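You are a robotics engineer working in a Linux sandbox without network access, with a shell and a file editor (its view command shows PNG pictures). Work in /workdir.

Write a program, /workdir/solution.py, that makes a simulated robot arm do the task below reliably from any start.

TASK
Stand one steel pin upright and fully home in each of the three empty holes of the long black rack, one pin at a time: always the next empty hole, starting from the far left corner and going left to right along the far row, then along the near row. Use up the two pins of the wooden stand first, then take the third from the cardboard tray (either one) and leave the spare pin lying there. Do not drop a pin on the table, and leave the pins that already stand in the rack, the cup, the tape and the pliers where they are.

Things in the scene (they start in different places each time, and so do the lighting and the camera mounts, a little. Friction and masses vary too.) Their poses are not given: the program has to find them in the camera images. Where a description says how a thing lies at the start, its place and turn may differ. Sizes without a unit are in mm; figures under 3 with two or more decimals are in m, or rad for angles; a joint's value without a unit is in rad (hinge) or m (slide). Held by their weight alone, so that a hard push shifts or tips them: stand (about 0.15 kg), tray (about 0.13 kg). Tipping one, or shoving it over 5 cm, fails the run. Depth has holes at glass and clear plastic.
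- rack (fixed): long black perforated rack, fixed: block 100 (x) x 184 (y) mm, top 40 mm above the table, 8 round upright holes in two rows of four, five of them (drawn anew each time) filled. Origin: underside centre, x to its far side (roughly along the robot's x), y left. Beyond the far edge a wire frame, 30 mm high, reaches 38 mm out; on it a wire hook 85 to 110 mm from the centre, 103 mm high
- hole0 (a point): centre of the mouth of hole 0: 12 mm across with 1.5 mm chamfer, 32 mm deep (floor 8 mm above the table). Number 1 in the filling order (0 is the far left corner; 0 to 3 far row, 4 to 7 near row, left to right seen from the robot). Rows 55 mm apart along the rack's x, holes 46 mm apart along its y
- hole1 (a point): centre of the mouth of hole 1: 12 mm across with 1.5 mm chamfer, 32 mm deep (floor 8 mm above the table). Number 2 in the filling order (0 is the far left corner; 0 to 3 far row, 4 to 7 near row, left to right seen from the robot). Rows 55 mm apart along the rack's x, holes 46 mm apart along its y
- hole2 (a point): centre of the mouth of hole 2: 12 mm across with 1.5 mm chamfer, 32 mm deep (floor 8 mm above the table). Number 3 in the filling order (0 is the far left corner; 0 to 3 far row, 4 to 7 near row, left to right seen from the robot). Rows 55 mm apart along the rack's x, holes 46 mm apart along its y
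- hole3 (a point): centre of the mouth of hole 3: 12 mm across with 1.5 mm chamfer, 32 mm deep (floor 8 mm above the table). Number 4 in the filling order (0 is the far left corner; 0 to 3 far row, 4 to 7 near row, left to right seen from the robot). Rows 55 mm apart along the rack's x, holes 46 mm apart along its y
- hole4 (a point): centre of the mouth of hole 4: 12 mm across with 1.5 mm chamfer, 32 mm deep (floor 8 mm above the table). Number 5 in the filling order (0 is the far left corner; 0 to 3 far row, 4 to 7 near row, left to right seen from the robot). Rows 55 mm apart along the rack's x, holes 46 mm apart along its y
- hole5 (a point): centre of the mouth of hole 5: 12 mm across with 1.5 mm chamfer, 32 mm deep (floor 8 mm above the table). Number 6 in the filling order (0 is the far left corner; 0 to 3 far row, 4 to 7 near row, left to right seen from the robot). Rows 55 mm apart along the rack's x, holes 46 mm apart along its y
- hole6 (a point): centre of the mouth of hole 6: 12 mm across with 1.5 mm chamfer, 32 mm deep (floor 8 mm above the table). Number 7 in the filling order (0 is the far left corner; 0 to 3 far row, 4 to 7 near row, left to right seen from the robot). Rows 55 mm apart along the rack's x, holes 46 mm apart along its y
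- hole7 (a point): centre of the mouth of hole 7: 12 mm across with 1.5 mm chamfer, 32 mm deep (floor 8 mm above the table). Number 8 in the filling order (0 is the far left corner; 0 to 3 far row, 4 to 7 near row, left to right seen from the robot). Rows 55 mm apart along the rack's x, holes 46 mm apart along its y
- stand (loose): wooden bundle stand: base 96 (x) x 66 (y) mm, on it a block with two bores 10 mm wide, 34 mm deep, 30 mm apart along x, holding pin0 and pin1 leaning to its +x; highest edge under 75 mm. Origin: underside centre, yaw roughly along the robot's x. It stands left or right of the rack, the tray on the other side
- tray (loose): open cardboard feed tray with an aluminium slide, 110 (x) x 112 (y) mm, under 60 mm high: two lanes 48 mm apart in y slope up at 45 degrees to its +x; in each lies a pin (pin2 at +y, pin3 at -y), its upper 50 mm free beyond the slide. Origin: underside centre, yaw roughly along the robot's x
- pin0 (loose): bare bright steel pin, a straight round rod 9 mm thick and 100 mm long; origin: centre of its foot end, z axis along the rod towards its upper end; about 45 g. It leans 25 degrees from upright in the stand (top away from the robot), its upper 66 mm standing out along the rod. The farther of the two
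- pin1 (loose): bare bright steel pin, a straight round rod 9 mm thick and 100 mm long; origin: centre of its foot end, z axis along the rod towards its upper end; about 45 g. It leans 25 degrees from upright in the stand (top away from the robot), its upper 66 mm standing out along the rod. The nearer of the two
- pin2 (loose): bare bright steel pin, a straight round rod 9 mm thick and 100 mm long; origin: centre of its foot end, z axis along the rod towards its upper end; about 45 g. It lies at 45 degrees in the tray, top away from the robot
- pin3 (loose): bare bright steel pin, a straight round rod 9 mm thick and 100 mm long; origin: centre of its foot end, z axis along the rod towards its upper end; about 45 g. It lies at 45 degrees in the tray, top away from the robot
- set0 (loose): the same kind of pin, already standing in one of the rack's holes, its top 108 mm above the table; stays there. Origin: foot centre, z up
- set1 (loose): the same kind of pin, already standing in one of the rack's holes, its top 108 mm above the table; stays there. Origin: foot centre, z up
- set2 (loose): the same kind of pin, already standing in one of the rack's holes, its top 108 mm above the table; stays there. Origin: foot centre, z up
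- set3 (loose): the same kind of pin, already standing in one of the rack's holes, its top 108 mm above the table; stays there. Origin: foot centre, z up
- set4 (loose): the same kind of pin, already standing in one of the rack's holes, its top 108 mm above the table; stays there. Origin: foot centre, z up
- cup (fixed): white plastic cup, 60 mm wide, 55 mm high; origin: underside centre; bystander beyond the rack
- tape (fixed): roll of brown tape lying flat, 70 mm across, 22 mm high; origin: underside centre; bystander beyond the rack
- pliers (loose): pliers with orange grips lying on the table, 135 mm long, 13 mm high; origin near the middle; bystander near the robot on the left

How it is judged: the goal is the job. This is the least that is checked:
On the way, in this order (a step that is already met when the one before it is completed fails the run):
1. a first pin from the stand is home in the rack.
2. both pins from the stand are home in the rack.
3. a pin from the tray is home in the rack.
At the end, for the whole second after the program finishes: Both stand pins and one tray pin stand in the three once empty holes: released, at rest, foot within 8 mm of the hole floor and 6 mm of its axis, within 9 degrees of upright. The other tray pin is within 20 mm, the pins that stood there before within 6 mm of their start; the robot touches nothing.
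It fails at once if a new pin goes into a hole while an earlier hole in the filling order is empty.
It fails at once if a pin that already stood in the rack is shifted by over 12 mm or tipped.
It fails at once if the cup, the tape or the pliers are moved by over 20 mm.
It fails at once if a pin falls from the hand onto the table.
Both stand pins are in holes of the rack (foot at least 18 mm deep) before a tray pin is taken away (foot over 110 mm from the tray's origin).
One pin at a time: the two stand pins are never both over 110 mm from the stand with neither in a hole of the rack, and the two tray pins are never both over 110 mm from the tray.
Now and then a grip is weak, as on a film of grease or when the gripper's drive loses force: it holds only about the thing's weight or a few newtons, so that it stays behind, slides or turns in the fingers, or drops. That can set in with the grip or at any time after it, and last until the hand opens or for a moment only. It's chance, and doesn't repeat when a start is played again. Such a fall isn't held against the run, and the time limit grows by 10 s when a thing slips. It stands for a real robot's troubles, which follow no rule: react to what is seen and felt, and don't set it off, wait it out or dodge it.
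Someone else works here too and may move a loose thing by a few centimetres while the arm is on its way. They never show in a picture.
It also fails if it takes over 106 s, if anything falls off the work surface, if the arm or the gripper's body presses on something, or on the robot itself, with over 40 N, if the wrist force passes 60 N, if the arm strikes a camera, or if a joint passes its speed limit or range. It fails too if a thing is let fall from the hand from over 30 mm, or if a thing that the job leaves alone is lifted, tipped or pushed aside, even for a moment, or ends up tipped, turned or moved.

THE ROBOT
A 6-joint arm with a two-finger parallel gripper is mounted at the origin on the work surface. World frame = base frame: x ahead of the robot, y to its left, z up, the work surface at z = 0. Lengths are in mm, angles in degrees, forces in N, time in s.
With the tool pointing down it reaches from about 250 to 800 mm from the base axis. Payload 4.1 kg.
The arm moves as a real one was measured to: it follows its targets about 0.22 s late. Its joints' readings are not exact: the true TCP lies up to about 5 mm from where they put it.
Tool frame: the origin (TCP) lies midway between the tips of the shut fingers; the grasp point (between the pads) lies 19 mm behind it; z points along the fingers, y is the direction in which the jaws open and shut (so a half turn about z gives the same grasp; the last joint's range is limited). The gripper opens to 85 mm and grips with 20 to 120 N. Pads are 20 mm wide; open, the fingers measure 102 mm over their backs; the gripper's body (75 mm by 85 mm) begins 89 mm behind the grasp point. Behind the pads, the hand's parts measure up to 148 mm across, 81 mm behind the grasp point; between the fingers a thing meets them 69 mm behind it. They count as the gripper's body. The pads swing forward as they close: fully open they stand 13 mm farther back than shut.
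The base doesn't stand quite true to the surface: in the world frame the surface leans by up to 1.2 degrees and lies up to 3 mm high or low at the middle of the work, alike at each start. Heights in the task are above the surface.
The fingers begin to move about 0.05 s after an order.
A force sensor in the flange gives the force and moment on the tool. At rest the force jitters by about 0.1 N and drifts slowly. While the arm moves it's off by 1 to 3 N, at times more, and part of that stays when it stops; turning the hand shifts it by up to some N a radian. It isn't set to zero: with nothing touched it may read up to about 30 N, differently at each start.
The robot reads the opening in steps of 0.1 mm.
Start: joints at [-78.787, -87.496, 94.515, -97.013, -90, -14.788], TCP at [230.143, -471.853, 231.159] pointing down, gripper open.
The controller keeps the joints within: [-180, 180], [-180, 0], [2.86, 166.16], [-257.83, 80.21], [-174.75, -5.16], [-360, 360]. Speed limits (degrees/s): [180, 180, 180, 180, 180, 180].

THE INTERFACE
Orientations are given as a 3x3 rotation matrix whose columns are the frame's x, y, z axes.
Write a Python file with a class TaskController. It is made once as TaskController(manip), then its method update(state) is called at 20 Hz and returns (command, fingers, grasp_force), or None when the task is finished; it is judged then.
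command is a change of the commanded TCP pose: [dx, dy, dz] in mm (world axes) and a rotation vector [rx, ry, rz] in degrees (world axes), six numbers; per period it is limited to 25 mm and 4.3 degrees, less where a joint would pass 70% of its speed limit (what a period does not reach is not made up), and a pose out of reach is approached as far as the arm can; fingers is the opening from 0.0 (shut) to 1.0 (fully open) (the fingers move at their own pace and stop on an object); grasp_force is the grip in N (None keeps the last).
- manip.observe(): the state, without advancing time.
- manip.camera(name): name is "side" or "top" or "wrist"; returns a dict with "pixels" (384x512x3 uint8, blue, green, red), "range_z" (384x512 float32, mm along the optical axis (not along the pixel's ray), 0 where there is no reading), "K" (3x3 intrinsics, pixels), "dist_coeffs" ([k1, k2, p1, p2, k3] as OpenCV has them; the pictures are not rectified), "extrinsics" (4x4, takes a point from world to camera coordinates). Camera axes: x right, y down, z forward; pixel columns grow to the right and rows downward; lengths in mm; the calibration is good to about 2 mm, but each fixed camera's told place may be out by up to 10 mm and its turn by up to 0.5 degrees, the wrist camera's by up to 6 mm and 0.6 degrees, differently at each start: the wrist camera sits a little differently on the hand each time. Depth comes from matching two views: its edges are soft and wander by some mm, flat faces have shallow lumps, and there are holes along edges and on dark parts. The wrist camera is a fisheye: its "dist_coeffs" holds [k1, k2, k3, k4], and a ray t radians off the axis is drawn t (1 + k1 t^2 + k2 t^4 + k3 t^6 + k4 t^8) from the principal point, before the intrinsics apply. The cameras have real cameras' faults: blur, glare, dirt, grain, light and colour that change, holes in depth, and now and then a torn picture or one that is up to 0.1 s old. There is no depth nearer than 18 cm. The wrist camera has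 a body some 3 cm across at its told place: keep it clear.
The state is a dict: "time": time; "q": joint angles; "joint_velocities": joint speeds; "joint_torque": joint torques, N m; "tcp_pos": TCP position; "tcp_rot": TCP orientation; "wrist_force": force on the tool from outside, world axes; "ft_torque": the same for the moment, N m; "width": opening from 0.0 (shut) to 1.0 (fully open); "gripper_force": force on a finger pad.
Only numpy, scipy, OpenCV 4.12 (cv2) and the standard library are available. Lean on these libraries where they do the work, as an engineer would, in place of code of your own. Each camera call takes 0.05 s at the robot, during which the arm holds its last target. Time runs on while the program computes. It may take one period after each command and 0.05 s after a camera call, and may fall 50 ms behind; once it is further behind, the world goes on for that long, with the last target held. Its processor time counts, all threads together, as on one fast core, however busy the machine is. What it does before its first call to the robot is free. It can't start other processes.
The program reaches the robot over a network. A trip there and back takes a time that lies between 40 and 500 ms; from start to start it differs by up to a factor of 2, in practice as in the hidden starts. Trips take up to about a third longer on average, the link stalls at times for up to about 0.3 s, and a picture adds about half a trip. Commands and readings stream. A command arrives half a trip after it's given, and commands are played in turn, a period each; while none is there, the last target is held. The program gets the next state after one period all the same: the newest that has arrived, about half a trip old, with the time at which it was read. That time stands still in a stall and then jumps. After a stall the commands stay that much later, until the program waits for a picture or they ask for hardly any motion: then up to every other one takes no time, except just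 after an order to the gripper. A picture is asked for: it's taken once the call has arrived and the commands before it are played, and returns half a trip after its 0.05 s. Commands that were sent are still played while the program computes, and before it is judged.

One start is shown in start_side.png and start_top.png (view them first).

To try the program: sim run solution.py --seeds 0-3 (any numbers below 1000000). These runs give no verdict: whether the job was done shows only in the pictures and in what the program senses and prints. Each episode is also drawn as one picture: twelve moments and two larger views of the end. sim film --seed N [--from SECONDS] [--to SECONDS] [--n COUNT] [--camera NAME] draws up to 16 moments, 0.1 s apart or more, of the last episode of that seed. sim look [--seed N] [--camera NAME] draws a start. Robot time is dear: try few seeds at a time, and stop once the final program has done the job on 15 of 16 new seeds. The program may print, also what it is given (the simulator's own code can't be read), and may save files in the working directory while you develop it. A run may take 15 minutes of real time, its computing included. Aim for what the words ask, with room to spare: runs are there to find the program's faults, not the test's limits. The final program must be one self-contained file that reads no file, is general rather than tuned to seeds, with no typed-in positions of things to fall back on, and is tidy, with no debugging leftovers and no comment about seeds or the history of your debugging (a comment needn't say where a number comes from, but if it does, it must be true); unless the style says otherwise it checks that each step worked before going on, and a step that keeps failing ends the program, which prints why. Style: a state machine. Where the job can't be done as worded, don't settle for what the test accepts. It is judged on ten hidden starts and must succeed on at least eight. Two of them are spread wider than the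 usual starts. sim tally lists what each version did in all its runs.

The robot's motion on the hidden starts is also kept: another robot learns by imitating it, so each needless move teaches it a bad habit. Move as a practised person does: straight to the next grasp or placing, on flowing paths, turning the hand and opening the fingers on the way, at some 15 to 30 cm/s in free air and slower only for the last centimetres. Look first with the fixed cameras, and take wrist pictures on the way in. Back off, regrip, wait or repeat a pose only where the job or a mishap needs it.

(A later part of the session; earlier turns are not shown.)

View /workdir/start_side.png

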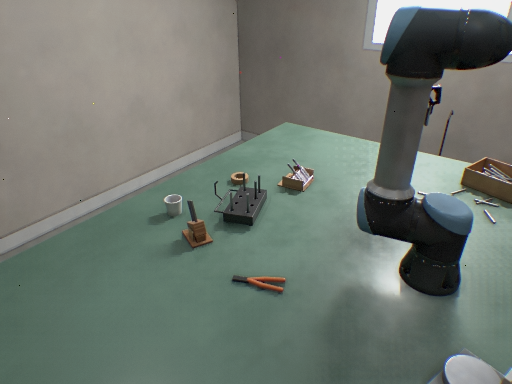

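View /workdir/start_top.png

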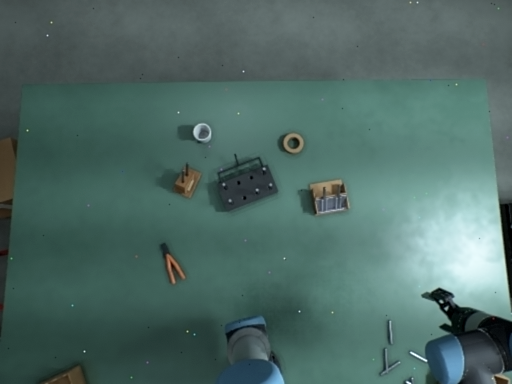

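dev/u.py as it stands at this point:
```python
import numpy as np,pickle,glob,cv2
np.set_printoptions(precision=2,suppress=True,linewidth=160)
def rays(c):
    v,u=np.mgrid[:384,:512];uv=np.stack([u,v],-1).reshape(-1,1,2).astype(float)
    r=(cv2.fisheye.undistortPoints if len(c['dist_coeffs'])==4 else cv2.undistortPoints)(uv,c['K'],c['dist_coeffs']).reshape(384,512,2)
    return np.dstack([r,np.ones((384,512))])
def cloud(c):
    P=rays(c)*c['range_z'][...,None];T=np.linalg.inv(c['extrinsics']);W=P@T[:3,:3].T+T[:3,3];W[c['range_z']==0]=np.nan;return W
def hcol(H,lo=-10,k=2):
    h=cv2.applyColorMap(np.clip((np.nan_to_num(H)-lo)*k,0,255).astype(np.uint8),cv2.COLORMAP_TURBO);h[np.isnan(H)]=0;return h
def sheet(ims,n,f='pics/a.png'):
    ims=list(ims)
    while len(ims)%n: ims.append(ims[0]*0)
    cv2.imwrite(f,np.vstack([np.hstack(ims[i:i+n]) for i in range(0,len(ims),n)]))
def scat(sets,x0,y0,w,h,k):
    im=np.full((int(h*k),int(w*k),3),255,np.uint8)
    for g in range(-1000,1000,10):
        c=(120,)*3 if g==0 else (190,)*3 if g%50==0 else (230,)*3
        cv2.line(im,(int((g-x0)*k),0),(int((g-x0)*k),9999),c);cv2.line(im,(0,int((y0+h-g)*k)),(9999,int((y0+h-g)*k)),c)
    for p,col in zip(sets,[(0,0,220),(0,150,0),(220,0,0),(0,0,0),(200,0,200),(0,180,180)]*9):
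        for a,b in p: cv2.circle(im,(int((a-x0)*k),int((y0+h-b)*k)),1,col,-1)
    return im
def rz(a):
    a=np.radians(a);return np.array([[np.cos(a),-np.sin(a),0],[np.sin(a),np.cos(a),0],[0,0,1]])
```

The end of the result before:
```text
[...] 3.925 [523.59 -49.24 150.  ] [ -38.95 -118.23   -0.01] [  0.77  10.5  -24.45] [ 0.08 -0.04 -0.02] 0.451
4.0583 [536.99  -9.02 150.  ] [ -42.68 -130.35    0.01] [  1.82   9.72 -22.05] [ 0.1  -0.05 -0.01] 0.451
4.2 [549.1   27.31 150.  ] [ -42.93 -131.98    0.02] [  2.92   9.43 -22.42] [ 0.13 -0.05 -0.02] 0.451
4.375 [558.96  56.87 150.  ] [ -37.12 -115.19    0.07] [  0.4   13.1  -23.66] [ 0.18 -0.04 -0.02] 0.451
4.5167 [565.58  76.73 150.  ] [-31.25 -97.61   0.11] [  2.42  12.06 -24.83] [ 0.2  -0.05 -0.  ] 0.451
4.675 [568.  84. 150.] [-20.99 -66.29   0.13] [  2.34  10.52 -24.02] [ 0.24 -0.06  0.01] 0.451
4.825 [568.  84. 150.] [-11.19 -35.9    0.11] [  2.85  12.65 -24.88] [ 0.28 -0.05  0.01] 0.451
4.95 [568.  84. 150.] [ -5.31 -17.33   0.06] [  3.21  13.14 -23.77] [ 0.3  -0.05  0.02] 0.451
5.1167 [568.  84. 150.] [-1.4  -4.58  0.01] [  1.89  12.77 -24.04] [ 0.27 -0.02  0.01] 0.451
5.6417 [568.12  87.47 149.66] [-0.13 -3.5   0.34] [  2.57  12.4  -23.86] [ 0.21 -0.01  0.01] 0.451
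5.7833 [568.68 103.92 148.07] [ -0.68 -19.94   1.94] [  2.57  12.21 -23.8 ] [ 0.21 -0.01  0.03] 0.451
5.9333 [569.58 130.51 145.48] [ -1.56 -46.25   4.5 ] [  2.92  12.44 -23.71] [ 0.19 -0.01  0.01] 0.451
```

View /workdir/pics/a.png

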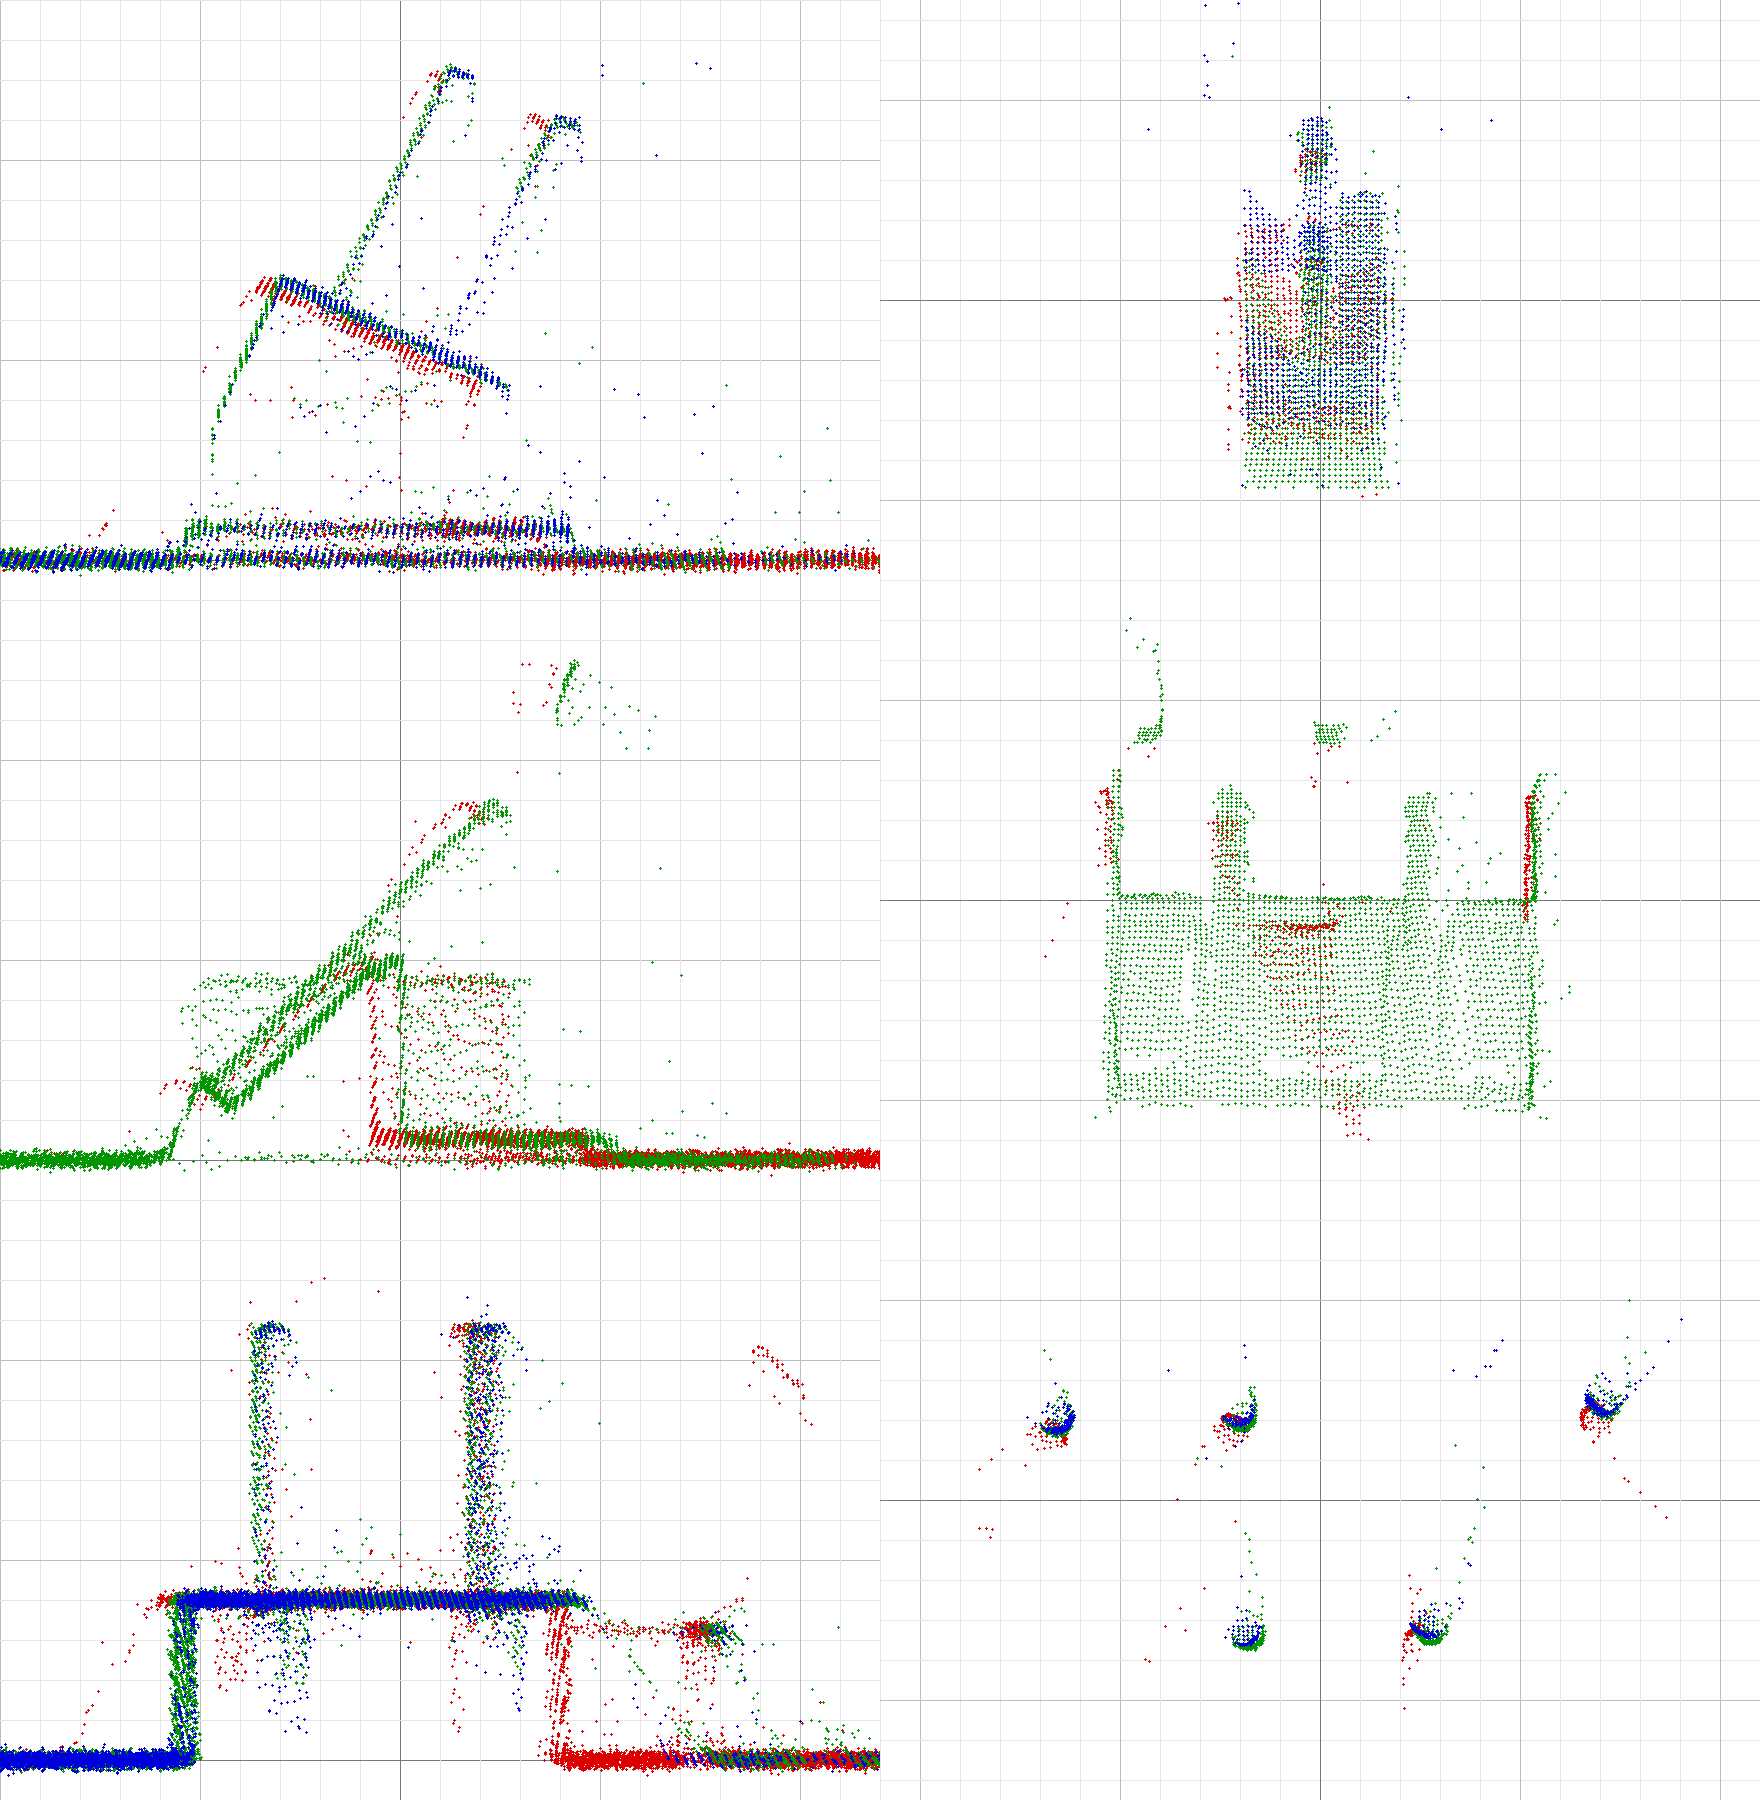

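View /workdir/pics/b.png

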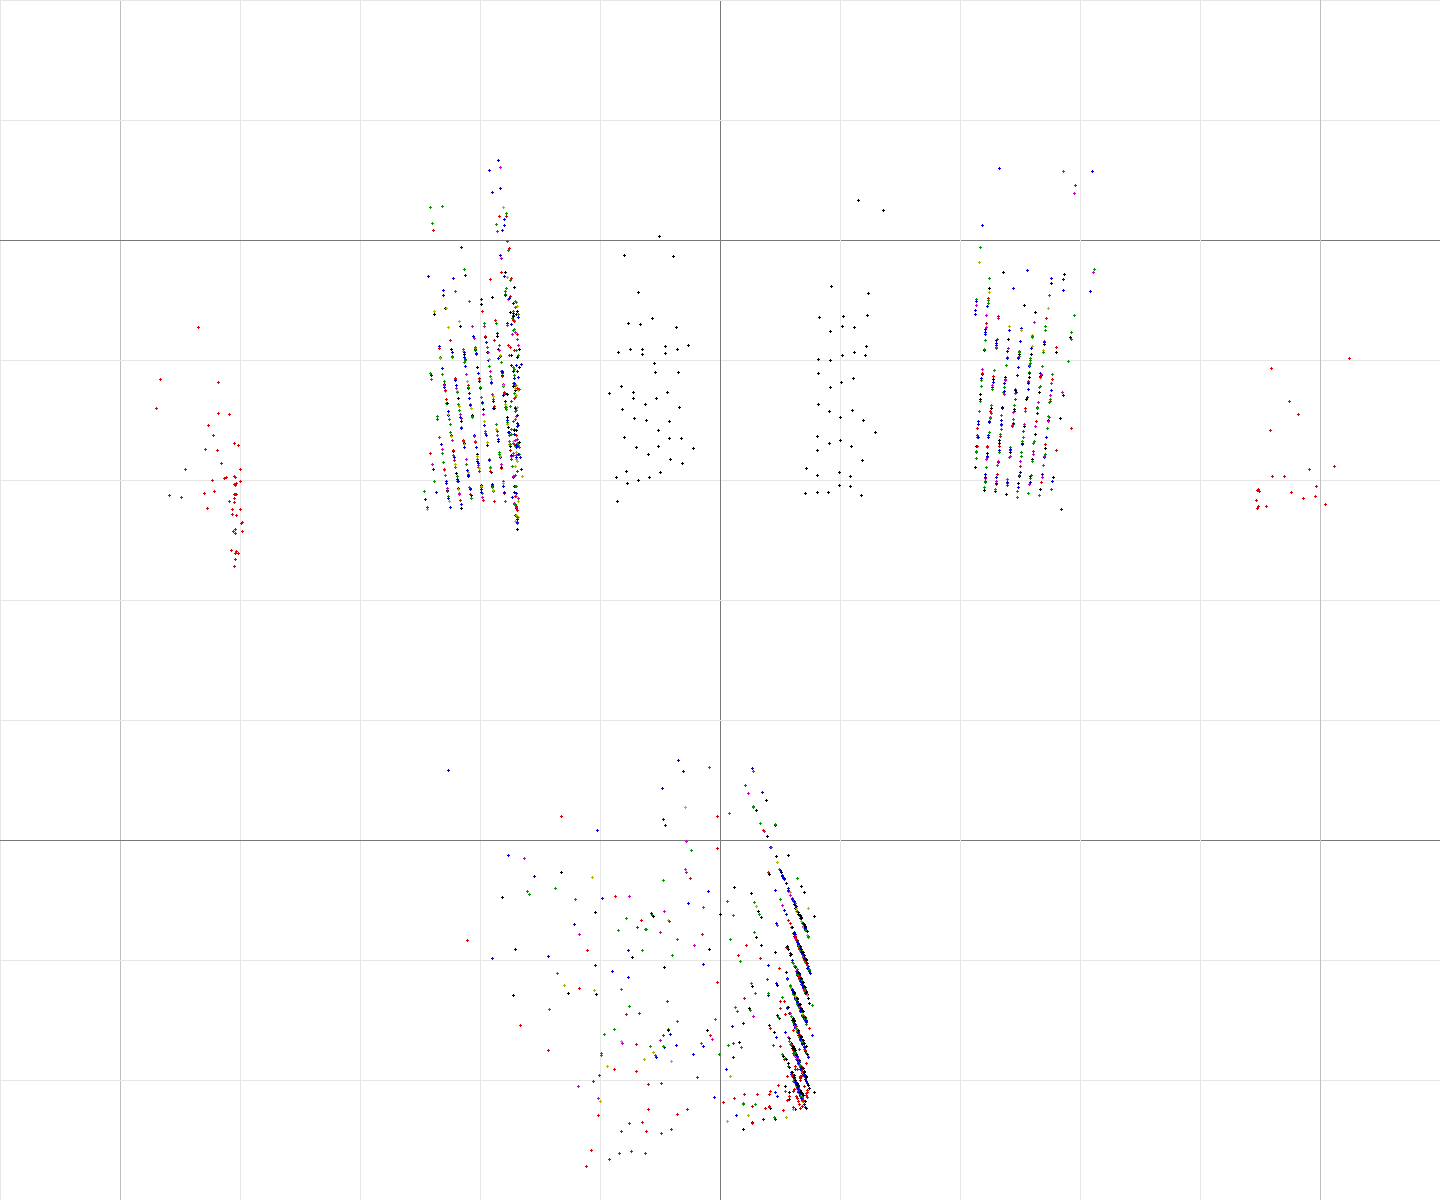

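```bash
cd /workdir; cat > dev/part1.py <<'E'
"""Stand three steel pins in the empty holes of the rack: two from the stand, one from the tray.

The fixed cameras give the rough layout. One wrist picture on the way in locates the pin to
take; another, above the hole, shows the held pin and the rack together, so that the errors of
the arm and of the camera mount cancel. The hand works with its camera towards the robot and
holds each pin at a slant, which keeps the pin's side in view.

Lengths are in mm, angles in degrees, forces in N. Poses are 4x4 matrices, local to world.
"""
from collections import Counter
from dataclasses import dataclass
from enum import Enum, auto

import cv2
import numpy as np
from scipy.optimize import least_squares
from scipy.spatial.transform import Rotation, Slerp

PERIOD = 0.05
UP = np.array([0.0, 0.0, 1.0])

# Parts
PIN_RADIUS = 4.5
PIN_LENGTH = 100.0
RACK_TOP = 40.0
HOLE_DEPTH = 32.0
HOLES = np.array([[x, y, RACK_TOP] for x in (27.5, -27.5) for y in (69, 23, -23, -69)])
PINS_TO_SET = 3

# Hand
FULL_OPENING = 85.0
PAD_HALF_WIDTH = 10.0
APPROACH_OPENING = 32.0
RELEASE_OPENING = 21.0
GRIP_FORCE = 25.0
GRIP_BEHIND_TCP = 15.0     # where the held pin crosses the tool axis
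GRIP_SLANT = 25.0          # angle between the held pin and the tool axis

# Motion
FREE_SPEED = 280.0
NEAR_SPEED = 110.0
ACCELERATION = 700.0
TURN_SPEED = 72.0
TRAVEL_HEIGHT = 138.0      # of the fingertips or the held pin's foot, clear of all pins
HOVER = 24.0               # of the foot above the mouth of the hole


# ---------------------------------------------------------------- geometry

def unit(vector):
    return vector / np.linalg.norm(vector)


def make_pose(rotation, position):
    pose = np.eye(4)
    pose[:3, :3], pose[:3, 3] = rotation, position
    return pose


def flat_pose(x, y, yaw, z=0.0):
    return make_pose(Rotation.from_euler("z", yaw, degrees=True).as_matrix(), [x, y, z])


def yaw_of(pose):
    return np.degrees(np.arctan2(pose[1, 0], pose[0, 0]))


def to_world(pose, points):
    return np.asarray(points) @ pose[:3, :3].T + pose[:3, 3]


def to_local(pose, points):
    return (np.asarray(points) - pose[:3, 3]) @ pose[:3, :3]


def leaning(angle):
    """Unit vector that leans from +z towards +x."""
    return np.array([np.sin(np.radians(angle)), 0.0, np.cos(np.radians(angle))])


def angle_between(a, b):
    return np.degrees(np.arccos(np.clip(unit(a) @ unit(b), -1, 1)))


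def frame_along(z_axis, y_hint):
    """Rotation with the given z axis, and its y axis as near to the hint as it can be."""
    x_axis = unit(np.cross(y_hint, z_axis))
    return np.column_stack([x_axis, np.cross(z_axis, x_axis), z_axis])


@dataclass
class Pin:
    foot: np.ndarray
    axis: np.ndarray

    @property
    def top(self):
        return self.at(PIN_LENGTH)

    def at(self, along):
        return self.foot + np.multiply.outer(along, self.axis)

    def moved(self, pose):
        return Pin(to_world(pose, self.foot), pose[:3, :3] @ self.axis)

    def coordinates(self, points):
        """Distances of points along the pin from its foot, and from its axis."""
        along = (points - self.foot) @ self.axis
        return along, np.linalg.norm(points - self.at(along), axis=-1)


# ---------------------------------------------------------------- shapes of the parts

def slab(x0, z0, x1, z1, y0, y1):
    """Points on a rectangular face that runs from (x0, z0) to (x1, z1) and from y0 to y1."""
    x, y = np.meshgrid(np.arange(x0, x1 + 0.1, 2.0), np.arange(y0, y1 + 0.1, 2.0))
    return np.column_stack([x.ravel(), y.ravel(), np.interp(x.ravel(), [x0, x1], [z0, z1])])


def with_pins(body, pins):
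    rods = [pin.at(np.arange(0, PIN_LENGTH + 1, 2.0)) + [dx, dy, 0]
            for pin in pins for dx in (-3, 0, 3) for dy in (-3, 0, 3)]
    return np.vstack([body] + rods)


RACK_BODY = slab(-50, RACK_TOP, 50, RACK_TOP, -92, 92)


@dataclass
class Holder:
    """The stand or the tray, with the pins that are still in it in its own frame."""
    name: str
    body: np.ndarray
    pins: list
    free_length: float      # of a pin beyond the holder
    grip_depth: float       # of the grip below a pin's top
    draw: float             # travel along a pin that frees it
    pose: np.ndarray = None

    @property
    def shape(self):
        return with_pins(self.body, self.pins)


def make_stand():
    body = np.vstack([slab(-48, 8, 48, 8, -33, 33), slab(-41, 35, -25, 70, -18, 18),
                      slab(-25, 70, 32, 44, -18, 18)])
    pins = [Pin(np.array(foot), leaning(26)) for foot in ([-24.0, 0, 32.5], [3.0, 0, 20])]
    return Holder("stand", body, pins, free_length=66, grip_depth=23, draw=55)


def make_tray():
    body = np.vstack([slab(-55, 5, 55, 5, -54, 54), slab(-50, 20, -42, 14, -50, 50),
                      slab(-42, 14, 0, 52, -50, 50), slab(-51, 45, 31, 45, 51, 53),
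                      slab(-51, 45, 31, 45, -53, -51)])
    pins = [Pin(np.array([-45.0, y, 16]), leaning(45)) for y in (24, -24)]
    return Holder("tray", body, pins, free_length=50, grip_depth=17, draw=25)


# ---------------------------------------------------------------- perception

class Lens:
    """The ray, at unit depth, of each pixel of one camera that looks usefully forward."""

    def __init__(self, picture):
        rows, columns = np.indices(picture["range_z"].shape)
        pixels = np.column_stack([columns.ravel(), rows.ravel()]).astype(float)
        matrix, distortion = np.asarray(picture["K"]), np.asarray(picture["dist_coeffs"])
        self.used = np.linalg.norm(pixels - matrix[:2, 2], axis=1) < 1.1 * matrix[0, 0]
        undistort = cv2.fisheye.undistortPoints if len(distortion) == 4 else cv2.undistortPoints
        rays = undistort(pixels[self.used, None], matrix, distortion)[:, 0]
        self.rays = np.column_stack([rays, np.ones(len(rays))])

    def cloud(self, picture):
        depth = picture["range_z"].ravel()[self.used]
        valid = depth > 0
        return self.rays[valid] * depth[valid, None]


class View:
    """One depth picture as world points, with the table's frame as that picture shows it."""

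    def __init__(self, cloud, camera):
        self.eye = camera[:3, 3]
        points = to_world(camera, cloud)
        x, y, z = points.T
        self.points = points[(x > 180) & (x < 900) & (np.abs(y) < 620) & (z > -40) & (z < 260)]
        self.table = self._fit_table()
        self.levelled = to_local(self.table, self.points)

    def _fit_table(self):
        low = self.points[::13]
        low = low[low[:, 2] < 30]
        if len(low) < 100:
            return np.eye(4)
        terms = np.column_stack([low[:, :2], np.ones(len(low))])
        on_table = np.ones(len(low), bool)
        for tolerance in (10, 5, 3, 3):
            plane = np.linalg.lstsq(terms[on_table], low[on_table, 2], rcond=None)[0]
            on_table = np.abs(terms @ plane - low[:, 2]) < tolerance
        normal = unit(np.array([-plane[0], -plane[1], 1.0]))
        return make_pose(frame_along(normal, [0, 1, 0]), [0, 0, plane[2]])


def height_map(points, corner, size, cell):
    index = np.floor((points[:, :2] - corner) / cell).astype(int)
    inside = np.all((index >= 0) & (index < size), axis=1)
    heights = np.zeros(size[0] * size[1], np.float32)
    np.maximum.at(heights, index[inside] @ [size[1], 1], points[inside, 2].astype(np.float32))
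    return heights.reshape(size)


def over(points, pose, body, margin):
    """Which points lie over the footprint of a part."""
    local = to_local(pose, points)
    low, high = body.min(axis=0) - margin, body.max(axis=0) + margin
    return ((local[:, 0] > low[0]) & (local[:, 0] < high[0])
            & (local[:, 1] > low[1]) & (local[:, 1] < high[1]))


def match_shape(view, shape, near=None, known=(), cell=4.0):
    """Pose of a part, found by matching height maps, or None if it is not to be seen.

    The search covers the whole table, or the surroundings of the pose `near`. It leaves out the
    `known` parts, given as (pose, body).
    """
    half = int(np.linalg.norm(shape[:, :2], axis=1).max() / cell) + 4
    if near is None:
        centre, reach, yaws = np.array([540.0, 0.0]), np.array([300, 520]), np.arange(-60, 61, 6)
    else:
        centre, reach, yaws = near[:2, 3], np.array([72, 72]), yaw_of(near) + np.arange(-24, 25, 3)
    size = 2 * ((reach / cell).astype(int) + half)
    corner = centre - size * cell / 2
    chosen = (view.levelled[:, 2] > 4) & (view.levelled[:, 2] < 127)
    points, levelled = view.points[chosen], view.levelled[chosen]
    for pose, body in known:
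        levelled[over(points, pose, body, 4), 2] = 0
    scene = np.minimum(height_map(levelled, corner, size, cell), np.float32(shape[:, 2].max() + 15))

    best_score, best_pose = 0.5, None
    for yaw in yaws:
        model = height_map(to_world(flat_pose(0, 0, yaw), shape), -half * cell, (2 * half,) * 2, cell)
        window = cv2.dilate((model > 0).astype(np.float32), np.ones((5, 5)))
        score = (2 * cv2.matchTemplate(scene, model, cv2.TM_CCORR)
                 - cv2.matchTemplate(scene ** 2, window, cv2.TM_CCORR)) / np.sum(model ** 2)
        _, peak, _, (column, row) = cv2.minMaxLoc(score)
        if peak > best_score:
            x, y = corner + (np.array([row, column]) + half) * cell
            best_score, best_pose = peak, view.table @ flat_pose(x, y, yaw)
    match_shape.score = best_score  #DEV
    return best_pose


def pin_evidence(view, rack):
    """For each hole, from 0 to 1, how clearly a pin is seen to stand in it."""
    local = to_local(rack, view.points)
    local = local[(local[:, 2] > RACK_TOP + 12) & (local[:, 2] < 115)]
    counts = np.sum(np.linalg.norm(local[:, None, :2] - HOLES[:, :2], axis=2) < 11, axis=0)
    return np.minimum(counts / max(0.6 * np.sort(counts)[-3], 3), 1.0)


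def fit_rack(view, rough, filled):
    """Exact pose of the rack from its near face and the pins in the `filled` holes, or None."""
    local = to_local(rough, view.points)
    local = local[(np.abs(local[:, 0]) < 62) & (np.abs(local[:, 1]) < 84)]
    eye = to_local(rough, view.eye)
    top = local[np.abs(local[:, 2] - RACK_TOP) < 4, 2]
    face = local[(local[:, 0] < -40) & (local[:, 2] > 8) & (local[:, 2] < 32) & (eye[0] < -110), :2][::4]
    shafts = local[(local[:, 2] > RACK_TOP + 6) & (local[:, 2] < 100), :2]
    distance = np.linalg.norm(shafts[:, None] - HOLES[filled, :2], axis=2)
    if len(top) < 200 or np.sum(np.sum(distance < 12, axis=0) > 15) < 2:
        return None
    close = distance.min(axis=1) < 12
    shafts, centres = shafts[close], HOLES[filled, :2][distance.argmin(axis=1)[close]]

    def misfit(shift):
        turn = flat_pose(*shift)[:2, :2]
        return np.concatenate([np.linalg.norm((shafts - shift[:2]) @ turn - centres, axis=1) - PIN_RADIUS,
                               (face - shift[:2]) @ turn[:, 0] + 50])

    # The points lie on the side of the pins that faces the camera.
    start = np.median(shafts - centres, axis=0) - 0.7 * PIN_RADIUS * unit(eye[:2])
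    fit = least_squares(misfit, [*start, 0.0], loss="cauchy", f_scale=0.8, xtol=1e-3, max_nfev=25)
    fit_rack.q = np.mean(np.abs(fit.fun) < 1.5)  #DEV
    if np.mean(np.abs(fit.fun) < 1.5) < 0.6:
        return None
    return rough @ flat_pose(*fit.x, z=np.median(top) - RACK_TOP)


def fit_rod(view, guess, start, stop, gate):
    """Fit a cylinder to the points within `gate` of the stretch start..stop of a guessed pin.

    Returns the pin, not shifted along its axis, or None if no rod is seen there.
    """
    along, radial = guess.coordinates(view.points)
    points = view.points[(along > start) & (along < stop) & (radial < gate) & (view.levelled[:, 2] > 3)]
    if len(points) < 30:
        return None
    middle = (start + stop) / 2
    sideways = np.cross(guess.axis, view.eye - guess.at(middle))
    frame = make_pose(frame_along(guess.axis, sideways), guess.at(middle))  # x faces the camera
    local = to_local(frame, points)

    def misfit(line):
        offset = local[:, :2] - line[:2] - np.outer(local[:, 2], line[2:]) / PIN_LENGTH
        return np.concatenate([np.linalg.norm(offset, axis=1) - PIN_RADIUS, 0.2 * line[2:]])

    centre = np.median(local[:, :2], axis=0) - [0.8 * PIN_RADIUS, 0]
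    fit = least_squares(misfit, [*centre, 0, 0], loss="cauchy", f_scale=0.7, xtol=1e-3, max_nfev=25)
    on_rod = local[np.abs(fit.fun[:-2]) < 1.2, 2]
    if len(on_rod) < 25 or np.std(on_rod) < 5:
        return None
    axis = unit(np.array([*fit.x[2:], PIN_LENGTH]))
    return Pin(np.array([*fit.x[:2], 0]) - middle * axis, axis).moved(frame)


def seen_span(view, pin, start, stop):
    """The two ends, along the pin, of the points that lie on it between start and stop."""
    along, radial = pin.coordinates(view.points)
    along = np.sort(along[(radial < PIN_RADIUS + 1.2) & (along > start) & (along < stop)])
    return along[2], along[-6]


def locate_pin(view, guess, free_length):
    """A pin that sticks out of its holder near the guessed place, or None."""
    pin = fit_rod(view, guess, PIN_LENGTH - free_length + 8, PIN_LENGTH - 4, gate=13)
    if pin is None or angle_between(pin.axis, guess.axis) > 12:
        return None
    top = seen_span(view, pin, 0, PIN_LENGTH + 12)[1]
    return Pin(pin.at(top - PIN_LENGTH), pin.axis)
E
cat > dev/a3.py <<'E'
from u import *
from part1 import *
import time
cv2.setNumThreads(1)
def V(c): return View(Lens(c).cloud(c),np.linalg.inv(c['extrinsics']))
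def d(p): return None if p is None else np.r_[p[:2,3],yaw_of(p),match_shape.score]
for f in sorted(glob.glob('data/s_*'))[::-1]:
    D=pickle.load(open(f,'rb'));t=time.time();v=V(D['top']);S,T=make_stand(),make_tray();t1=time.time()
    r=match_shape(v,RACK_BODY);a=d(r);S.pose=match_shape(v,S.shape,known=[(r,RACK_BODY)]);b=d(S.pose)
    T.pose=match_shape(v,T.shape,known=[(r,RACK_BODY),(S.pose,S.body)]);print(a,b,d(T.pose),round(t1-t,3),round(time.time()-t1,3))
    s=V(D['side']);r2=match_shape(s,RACK_BODY,r);print('   ',pin_evidence(v,r),pin_evidence(s,r2),d(r2))
P,L=pickle.load(open('data/e1.pkl','rb'))
o=[]
for i,c in enumerate(P):
    if i==0: continue
    v=V(c);t=time.time();r2=match_shape(v,RACK_BODY,r);print(c['name'],d(r2),end=' ')
    if r2 is not None:
        r3=fit_rack(v,r2,[0,2,3,5,6]);print(d(r3),fit_rack.q,pin_evidence(v,r2),round(time.time()-t,3),end='')
        if 'rack' in c['name']:
            g=np.stack(np.meshgrid(np.arange(60,-60,-.25),np.arange(100,-100,-.25),[40.],indexing='ij'),-1)[:,:,0]
            pc=to_world(c['extrinsics']@r3,g.reshape(-1,3));uv=cv2.fisheye.projectPoints(pc[None],np.zeros(3),np.zeros(3),c['K'],c['dist_coeffs'])[0].reshape(480,800,2).astype('f4')
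            im=cv2.remap(c['pixels'],uv,None,cv2.INTER_CUBIC);im=cv2.convertScaleAbs(im,alpha=2)
            for h in HOLES: cv2.circle(im,(int((100-h[1])*4),int((60-h[0])*4)),30,(0,255,0),1)
            cv2.rectangle(im,(32,40),(768,440),(0,0,255));o.append(im)
    print()
    H=S if i>=8 else T if i==4 else None
    if H:
        t=time.time();p=match_shape(v,H.shape,H.pose,[(r,RACK_BODY)]);print('   ',d(p))
        for g in H.pins:
            q=locate_pin(v,g.moved(p),H.free_length)
            if q: q=q.moved(np.linalg.inv(p));print('     ',q.top,g.top,angle_between(q.axis,UP),np.degrees(q.axis[1]),round(time.time()-t,3))
sheet(o,2)
E
OPENBLAS_NUM_THREADS=1 python3 dev/a3.py
```

View /workdir/pics/a.png

```text
[611.99   0.   -18.     0.89] [ 604.02 -267.95  -24.      0.8 ] [459.97 179.97   0.     0.74] 0.046 0.076
Traceback (most recent call last):
  File "/workdir/dev/a3.py", line 11, in <module>
    s=V(D['side']);r2=match_shape(s,RACK_BODY,r);print('   ',pin_evidence(v,r),pin_evidence(s,r2),d(r2))
                                                                               ~~~~~~~~~~~~^^^^^^
  File "/workdir/dev/part1.py", line 256, in pin_evidence
    local = to_local(rack, view.points)
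  File "/workdir/dev/part1.py", line 73, in to_local
    return (np.asarray(points) - pose[:3, 3]) @ pose[:3, :3]
                                 ~~~~^^^^^^^
TypeError: 'NoneType' object is not subscriptable
```

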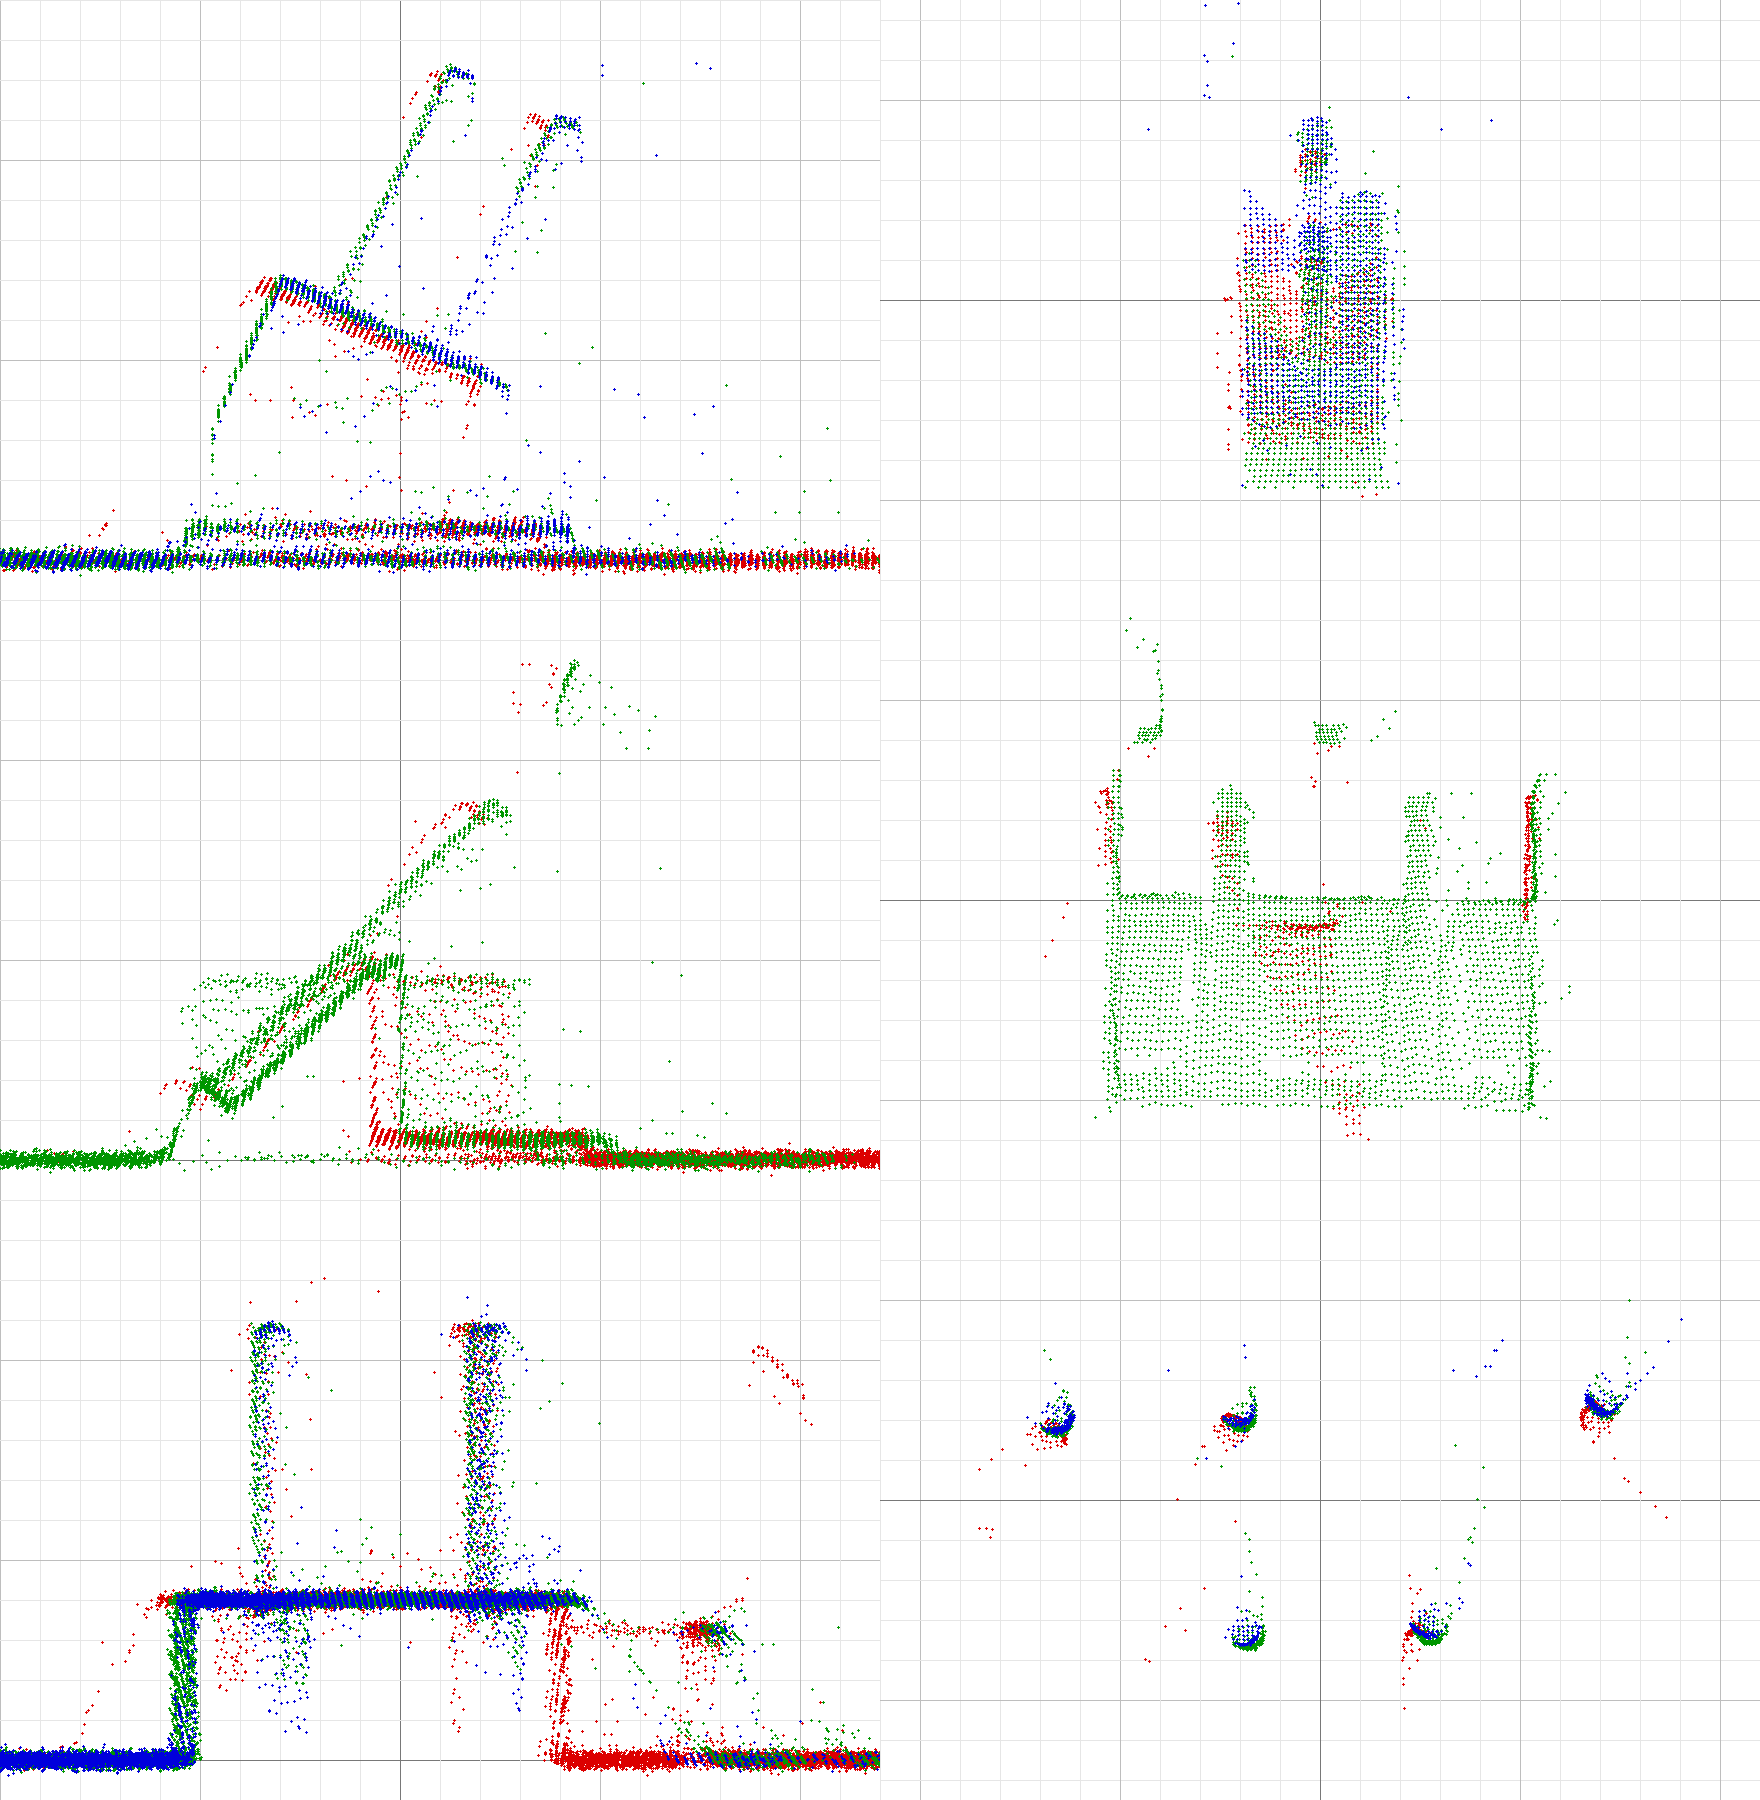

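```bash
cd /workdir; python3 - <<'E'
s=open('dev/part1.py').read()
s=s.replace("    return heights.reshape(size)","    return cv2.morphologyEx(heights.reshape(size), cv2.MORPH_CLOSE, np.ones((3, 3)))")
open('dev/part1.py','w').write(s)
E
OPENBLAS_NUM_THREADS=1 python3 dev/a3.py
```

View /workdir/pics/a.png

```text
[611.99   0.   -18.     0.94] [ 604.02 -267.95  -24.      0.87] [459.97 183.97  -6.     0.82] 0.037 0.068
    [0. 1. 0. 1. 1. 1. 1. 0.] [0.   1.   0.   0.33 1.   1.   1.   0.  ] [595.97  -4.   -18.     0.82]
[588.   -16.   -18.     0.93] [ 475.99 -307.92    0.      0.8 ] [572.01 303.92   0.     0.78] 0.024 0.067
    [1.   1.   1.   0.   0.   0.   1.   0.91] [1. 1. 1. 1. 0. 0. 1. 1.] [588.    -3.99 -20.99   0.84]
[627.98 151.96 -18.     0.94] [ 456.03 -359.91  -47.99    0.85] [535.97 315.92 -18.     0.73] 0.024 0.065
    [1. 0. 1. 1. 0. 1. 1. 0.] [1. 0. 1. 1. 0. 1. 1. 0.] [631.98 155.94 -17.99   0.76]
[628.     0.    24.     0.94] [519.99 179.98 -12.     0.83] [ 536.01 -267.97  -12.      0.79] 0.023 0.063
    [0.   1.   1.   1.   0.   1.   0.42 0.  ] [0.22 1.   0.44 0.   0.   1.   1.   0.11] [620.     8.    23.99   0.72]
[583.99  -8.     0.     0.93] [376.02 355.96  -6.     0.8 ] [ 451.97 -383.95  -30.      0.75] 0.023 0.064
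    [1. 1. 0. 0. 1. 1. 0. 1.] [0.15 1.   0.   0.   1.   1.   0.   0.  ] [603.99  -4.     0.     0.77]
[600.   -40.    -6.     0.94] [619.99 279.98  12.     0.86] [ 464.   -267.98    0.      0.79] 0.023 0.065
    [0. 0. 1. 0. 1. 1. 1. 1.] [0.   0.   1.   0.24 1.   1.   0.71 0.  ] [595.99 -27.99  -6.     0.73]
[659.97 119.98  18.     0.92] [ 472.01 -231.97    0.      0.83] [603.95 319.96 -24.     0.74] 0.024 0.066
    [1. 1. 0. 1. 1. 0. 1. 0.] [1.   0.56 0.   0.56 1.   0.   1.   0.  ] [659.97 135.96  18.     0.86]
[472.   -39.99  -6.     0.94] [500.   355.95  18.     0.81] [ 540.   -271.96  -18.      0.8 ] 0.022 0.064
    [1. 0. 1. 0. 1. 1. 1. 0.] [1.  0.  0.5 0.  1.  1.  1.  0. ] [464.   -43.99  -6.     0.75]
[660.   -63.99  -6.     0.94] [464.   319.95  -6.     0.79] [ 576.   -279.96   -6.      0.76] 0.023 0.064
    [0.   1.   1.   0.   0.83 1.   0.   1.  ] [0.   1.   1.   0.   1.   0.33 0.   0.  ] [656.   -51.98  -6.     0.83]
[568.    91.98  -6.     0.94] [ 439.99 -223.96   24.      0.88] [540.01 311.94  12.     0.81] 0.023 0.067
    [1. 0. 1. 1. 0. 1. 1. 0.] [1. 0. 1. 1. 0. 1. 1. 0.] [560.    91.96  -6.     0.8 ]
st far [564.    79.96  -9.     0.81] [561.82  84.03  -6.81   0.81] 0.847457627118644 [0.82 0.   1.   1.   0.   1.   1.   0.  ] 0.022
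rack far [559.99  83.95  -9.     0.81] [557.93  86.41  -6.89   0.81] 0.9407114624505929 [1. 0. 1. 1. 0. 1. 0. 0.] 0.021
tray far [556.    87.95  -6.     0.84] [555.44  85.8   -7.26   0.84] 0.8560157790927022 [1.   0.01 1.   1.   0.   1.   1.   0.  ] 0.022
tray near [563.98  91.98  -6.     0.86] [563.63  88.39  -6.97   0.86] 0.9148936170212766 [1. 0. 1. 1. 0. 1. 1. 0.] 0.021
    [535.98 307.94   9.     0.64]
      [30.42 24.24 86.3 ] [25.71 24.   86.71] 45.88439280349914 -0.8302957734718243 0.023
      [ 29.76 -24.    87.09] [ 25.71 -24.    86.71] 45.348927077635885 -1.6213008266307563 0.028
rack near [563.99  87.98  -6.     0.87] [564.05  88.19  -6.98   0.87] 0.9782016348773842 [1. 0. 1. 1. 0. 1. 1. 0.] 0.022
rack near [563.99  87.98  -9.     0.87] [564.15  88.09  -6.93   0.87] 0.9776021080368906 [1. 0. 1. 1. 0. 1. 1. 0.] 0.023
rack near [563.99  87.98  -6.     0.87] [565.11  87.63  -6.99   0.87] 0.9652173913043478 [1. 0. 1. 1. 0. 1. 1. 0.] 0.021
st near None 
    [ 435.99 -223.95   24.      0.91]
      [ 20.59  -0.89 121.4 ] [ 19.84   0.   122.38] 26.511907318697087 -0.0873802158627665 0.011
      [ 47.04  -0.92 109.34] [ 46.84   0.   109.88] 26.281710050270014 0.5262132240160202 0.016
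st near None 
    [ 435.98 -223.96   24.      0.92]
      [ 21.49  -0.54 121.28] [ 19.84   0.   122.38] 26.284163806042855 0.9181778146813847 0.01
      [ 48.01  -0.7  109.26] [ 46.84   0.   109.88] 26.49145936674293 0.4087066952550171 0.015
shut None 
    [ 435.98 -223.96   21.      0.92]
      [ 21.16   0.06 121.42] [ 19.84   0.   122.38] 25.83524240060864 1.83941786881708 0.011
      [ 47.93   1.26 109.44] [ 46.84   0.   109.88] 26.084351090025958 1.479002250031824 0.016
```

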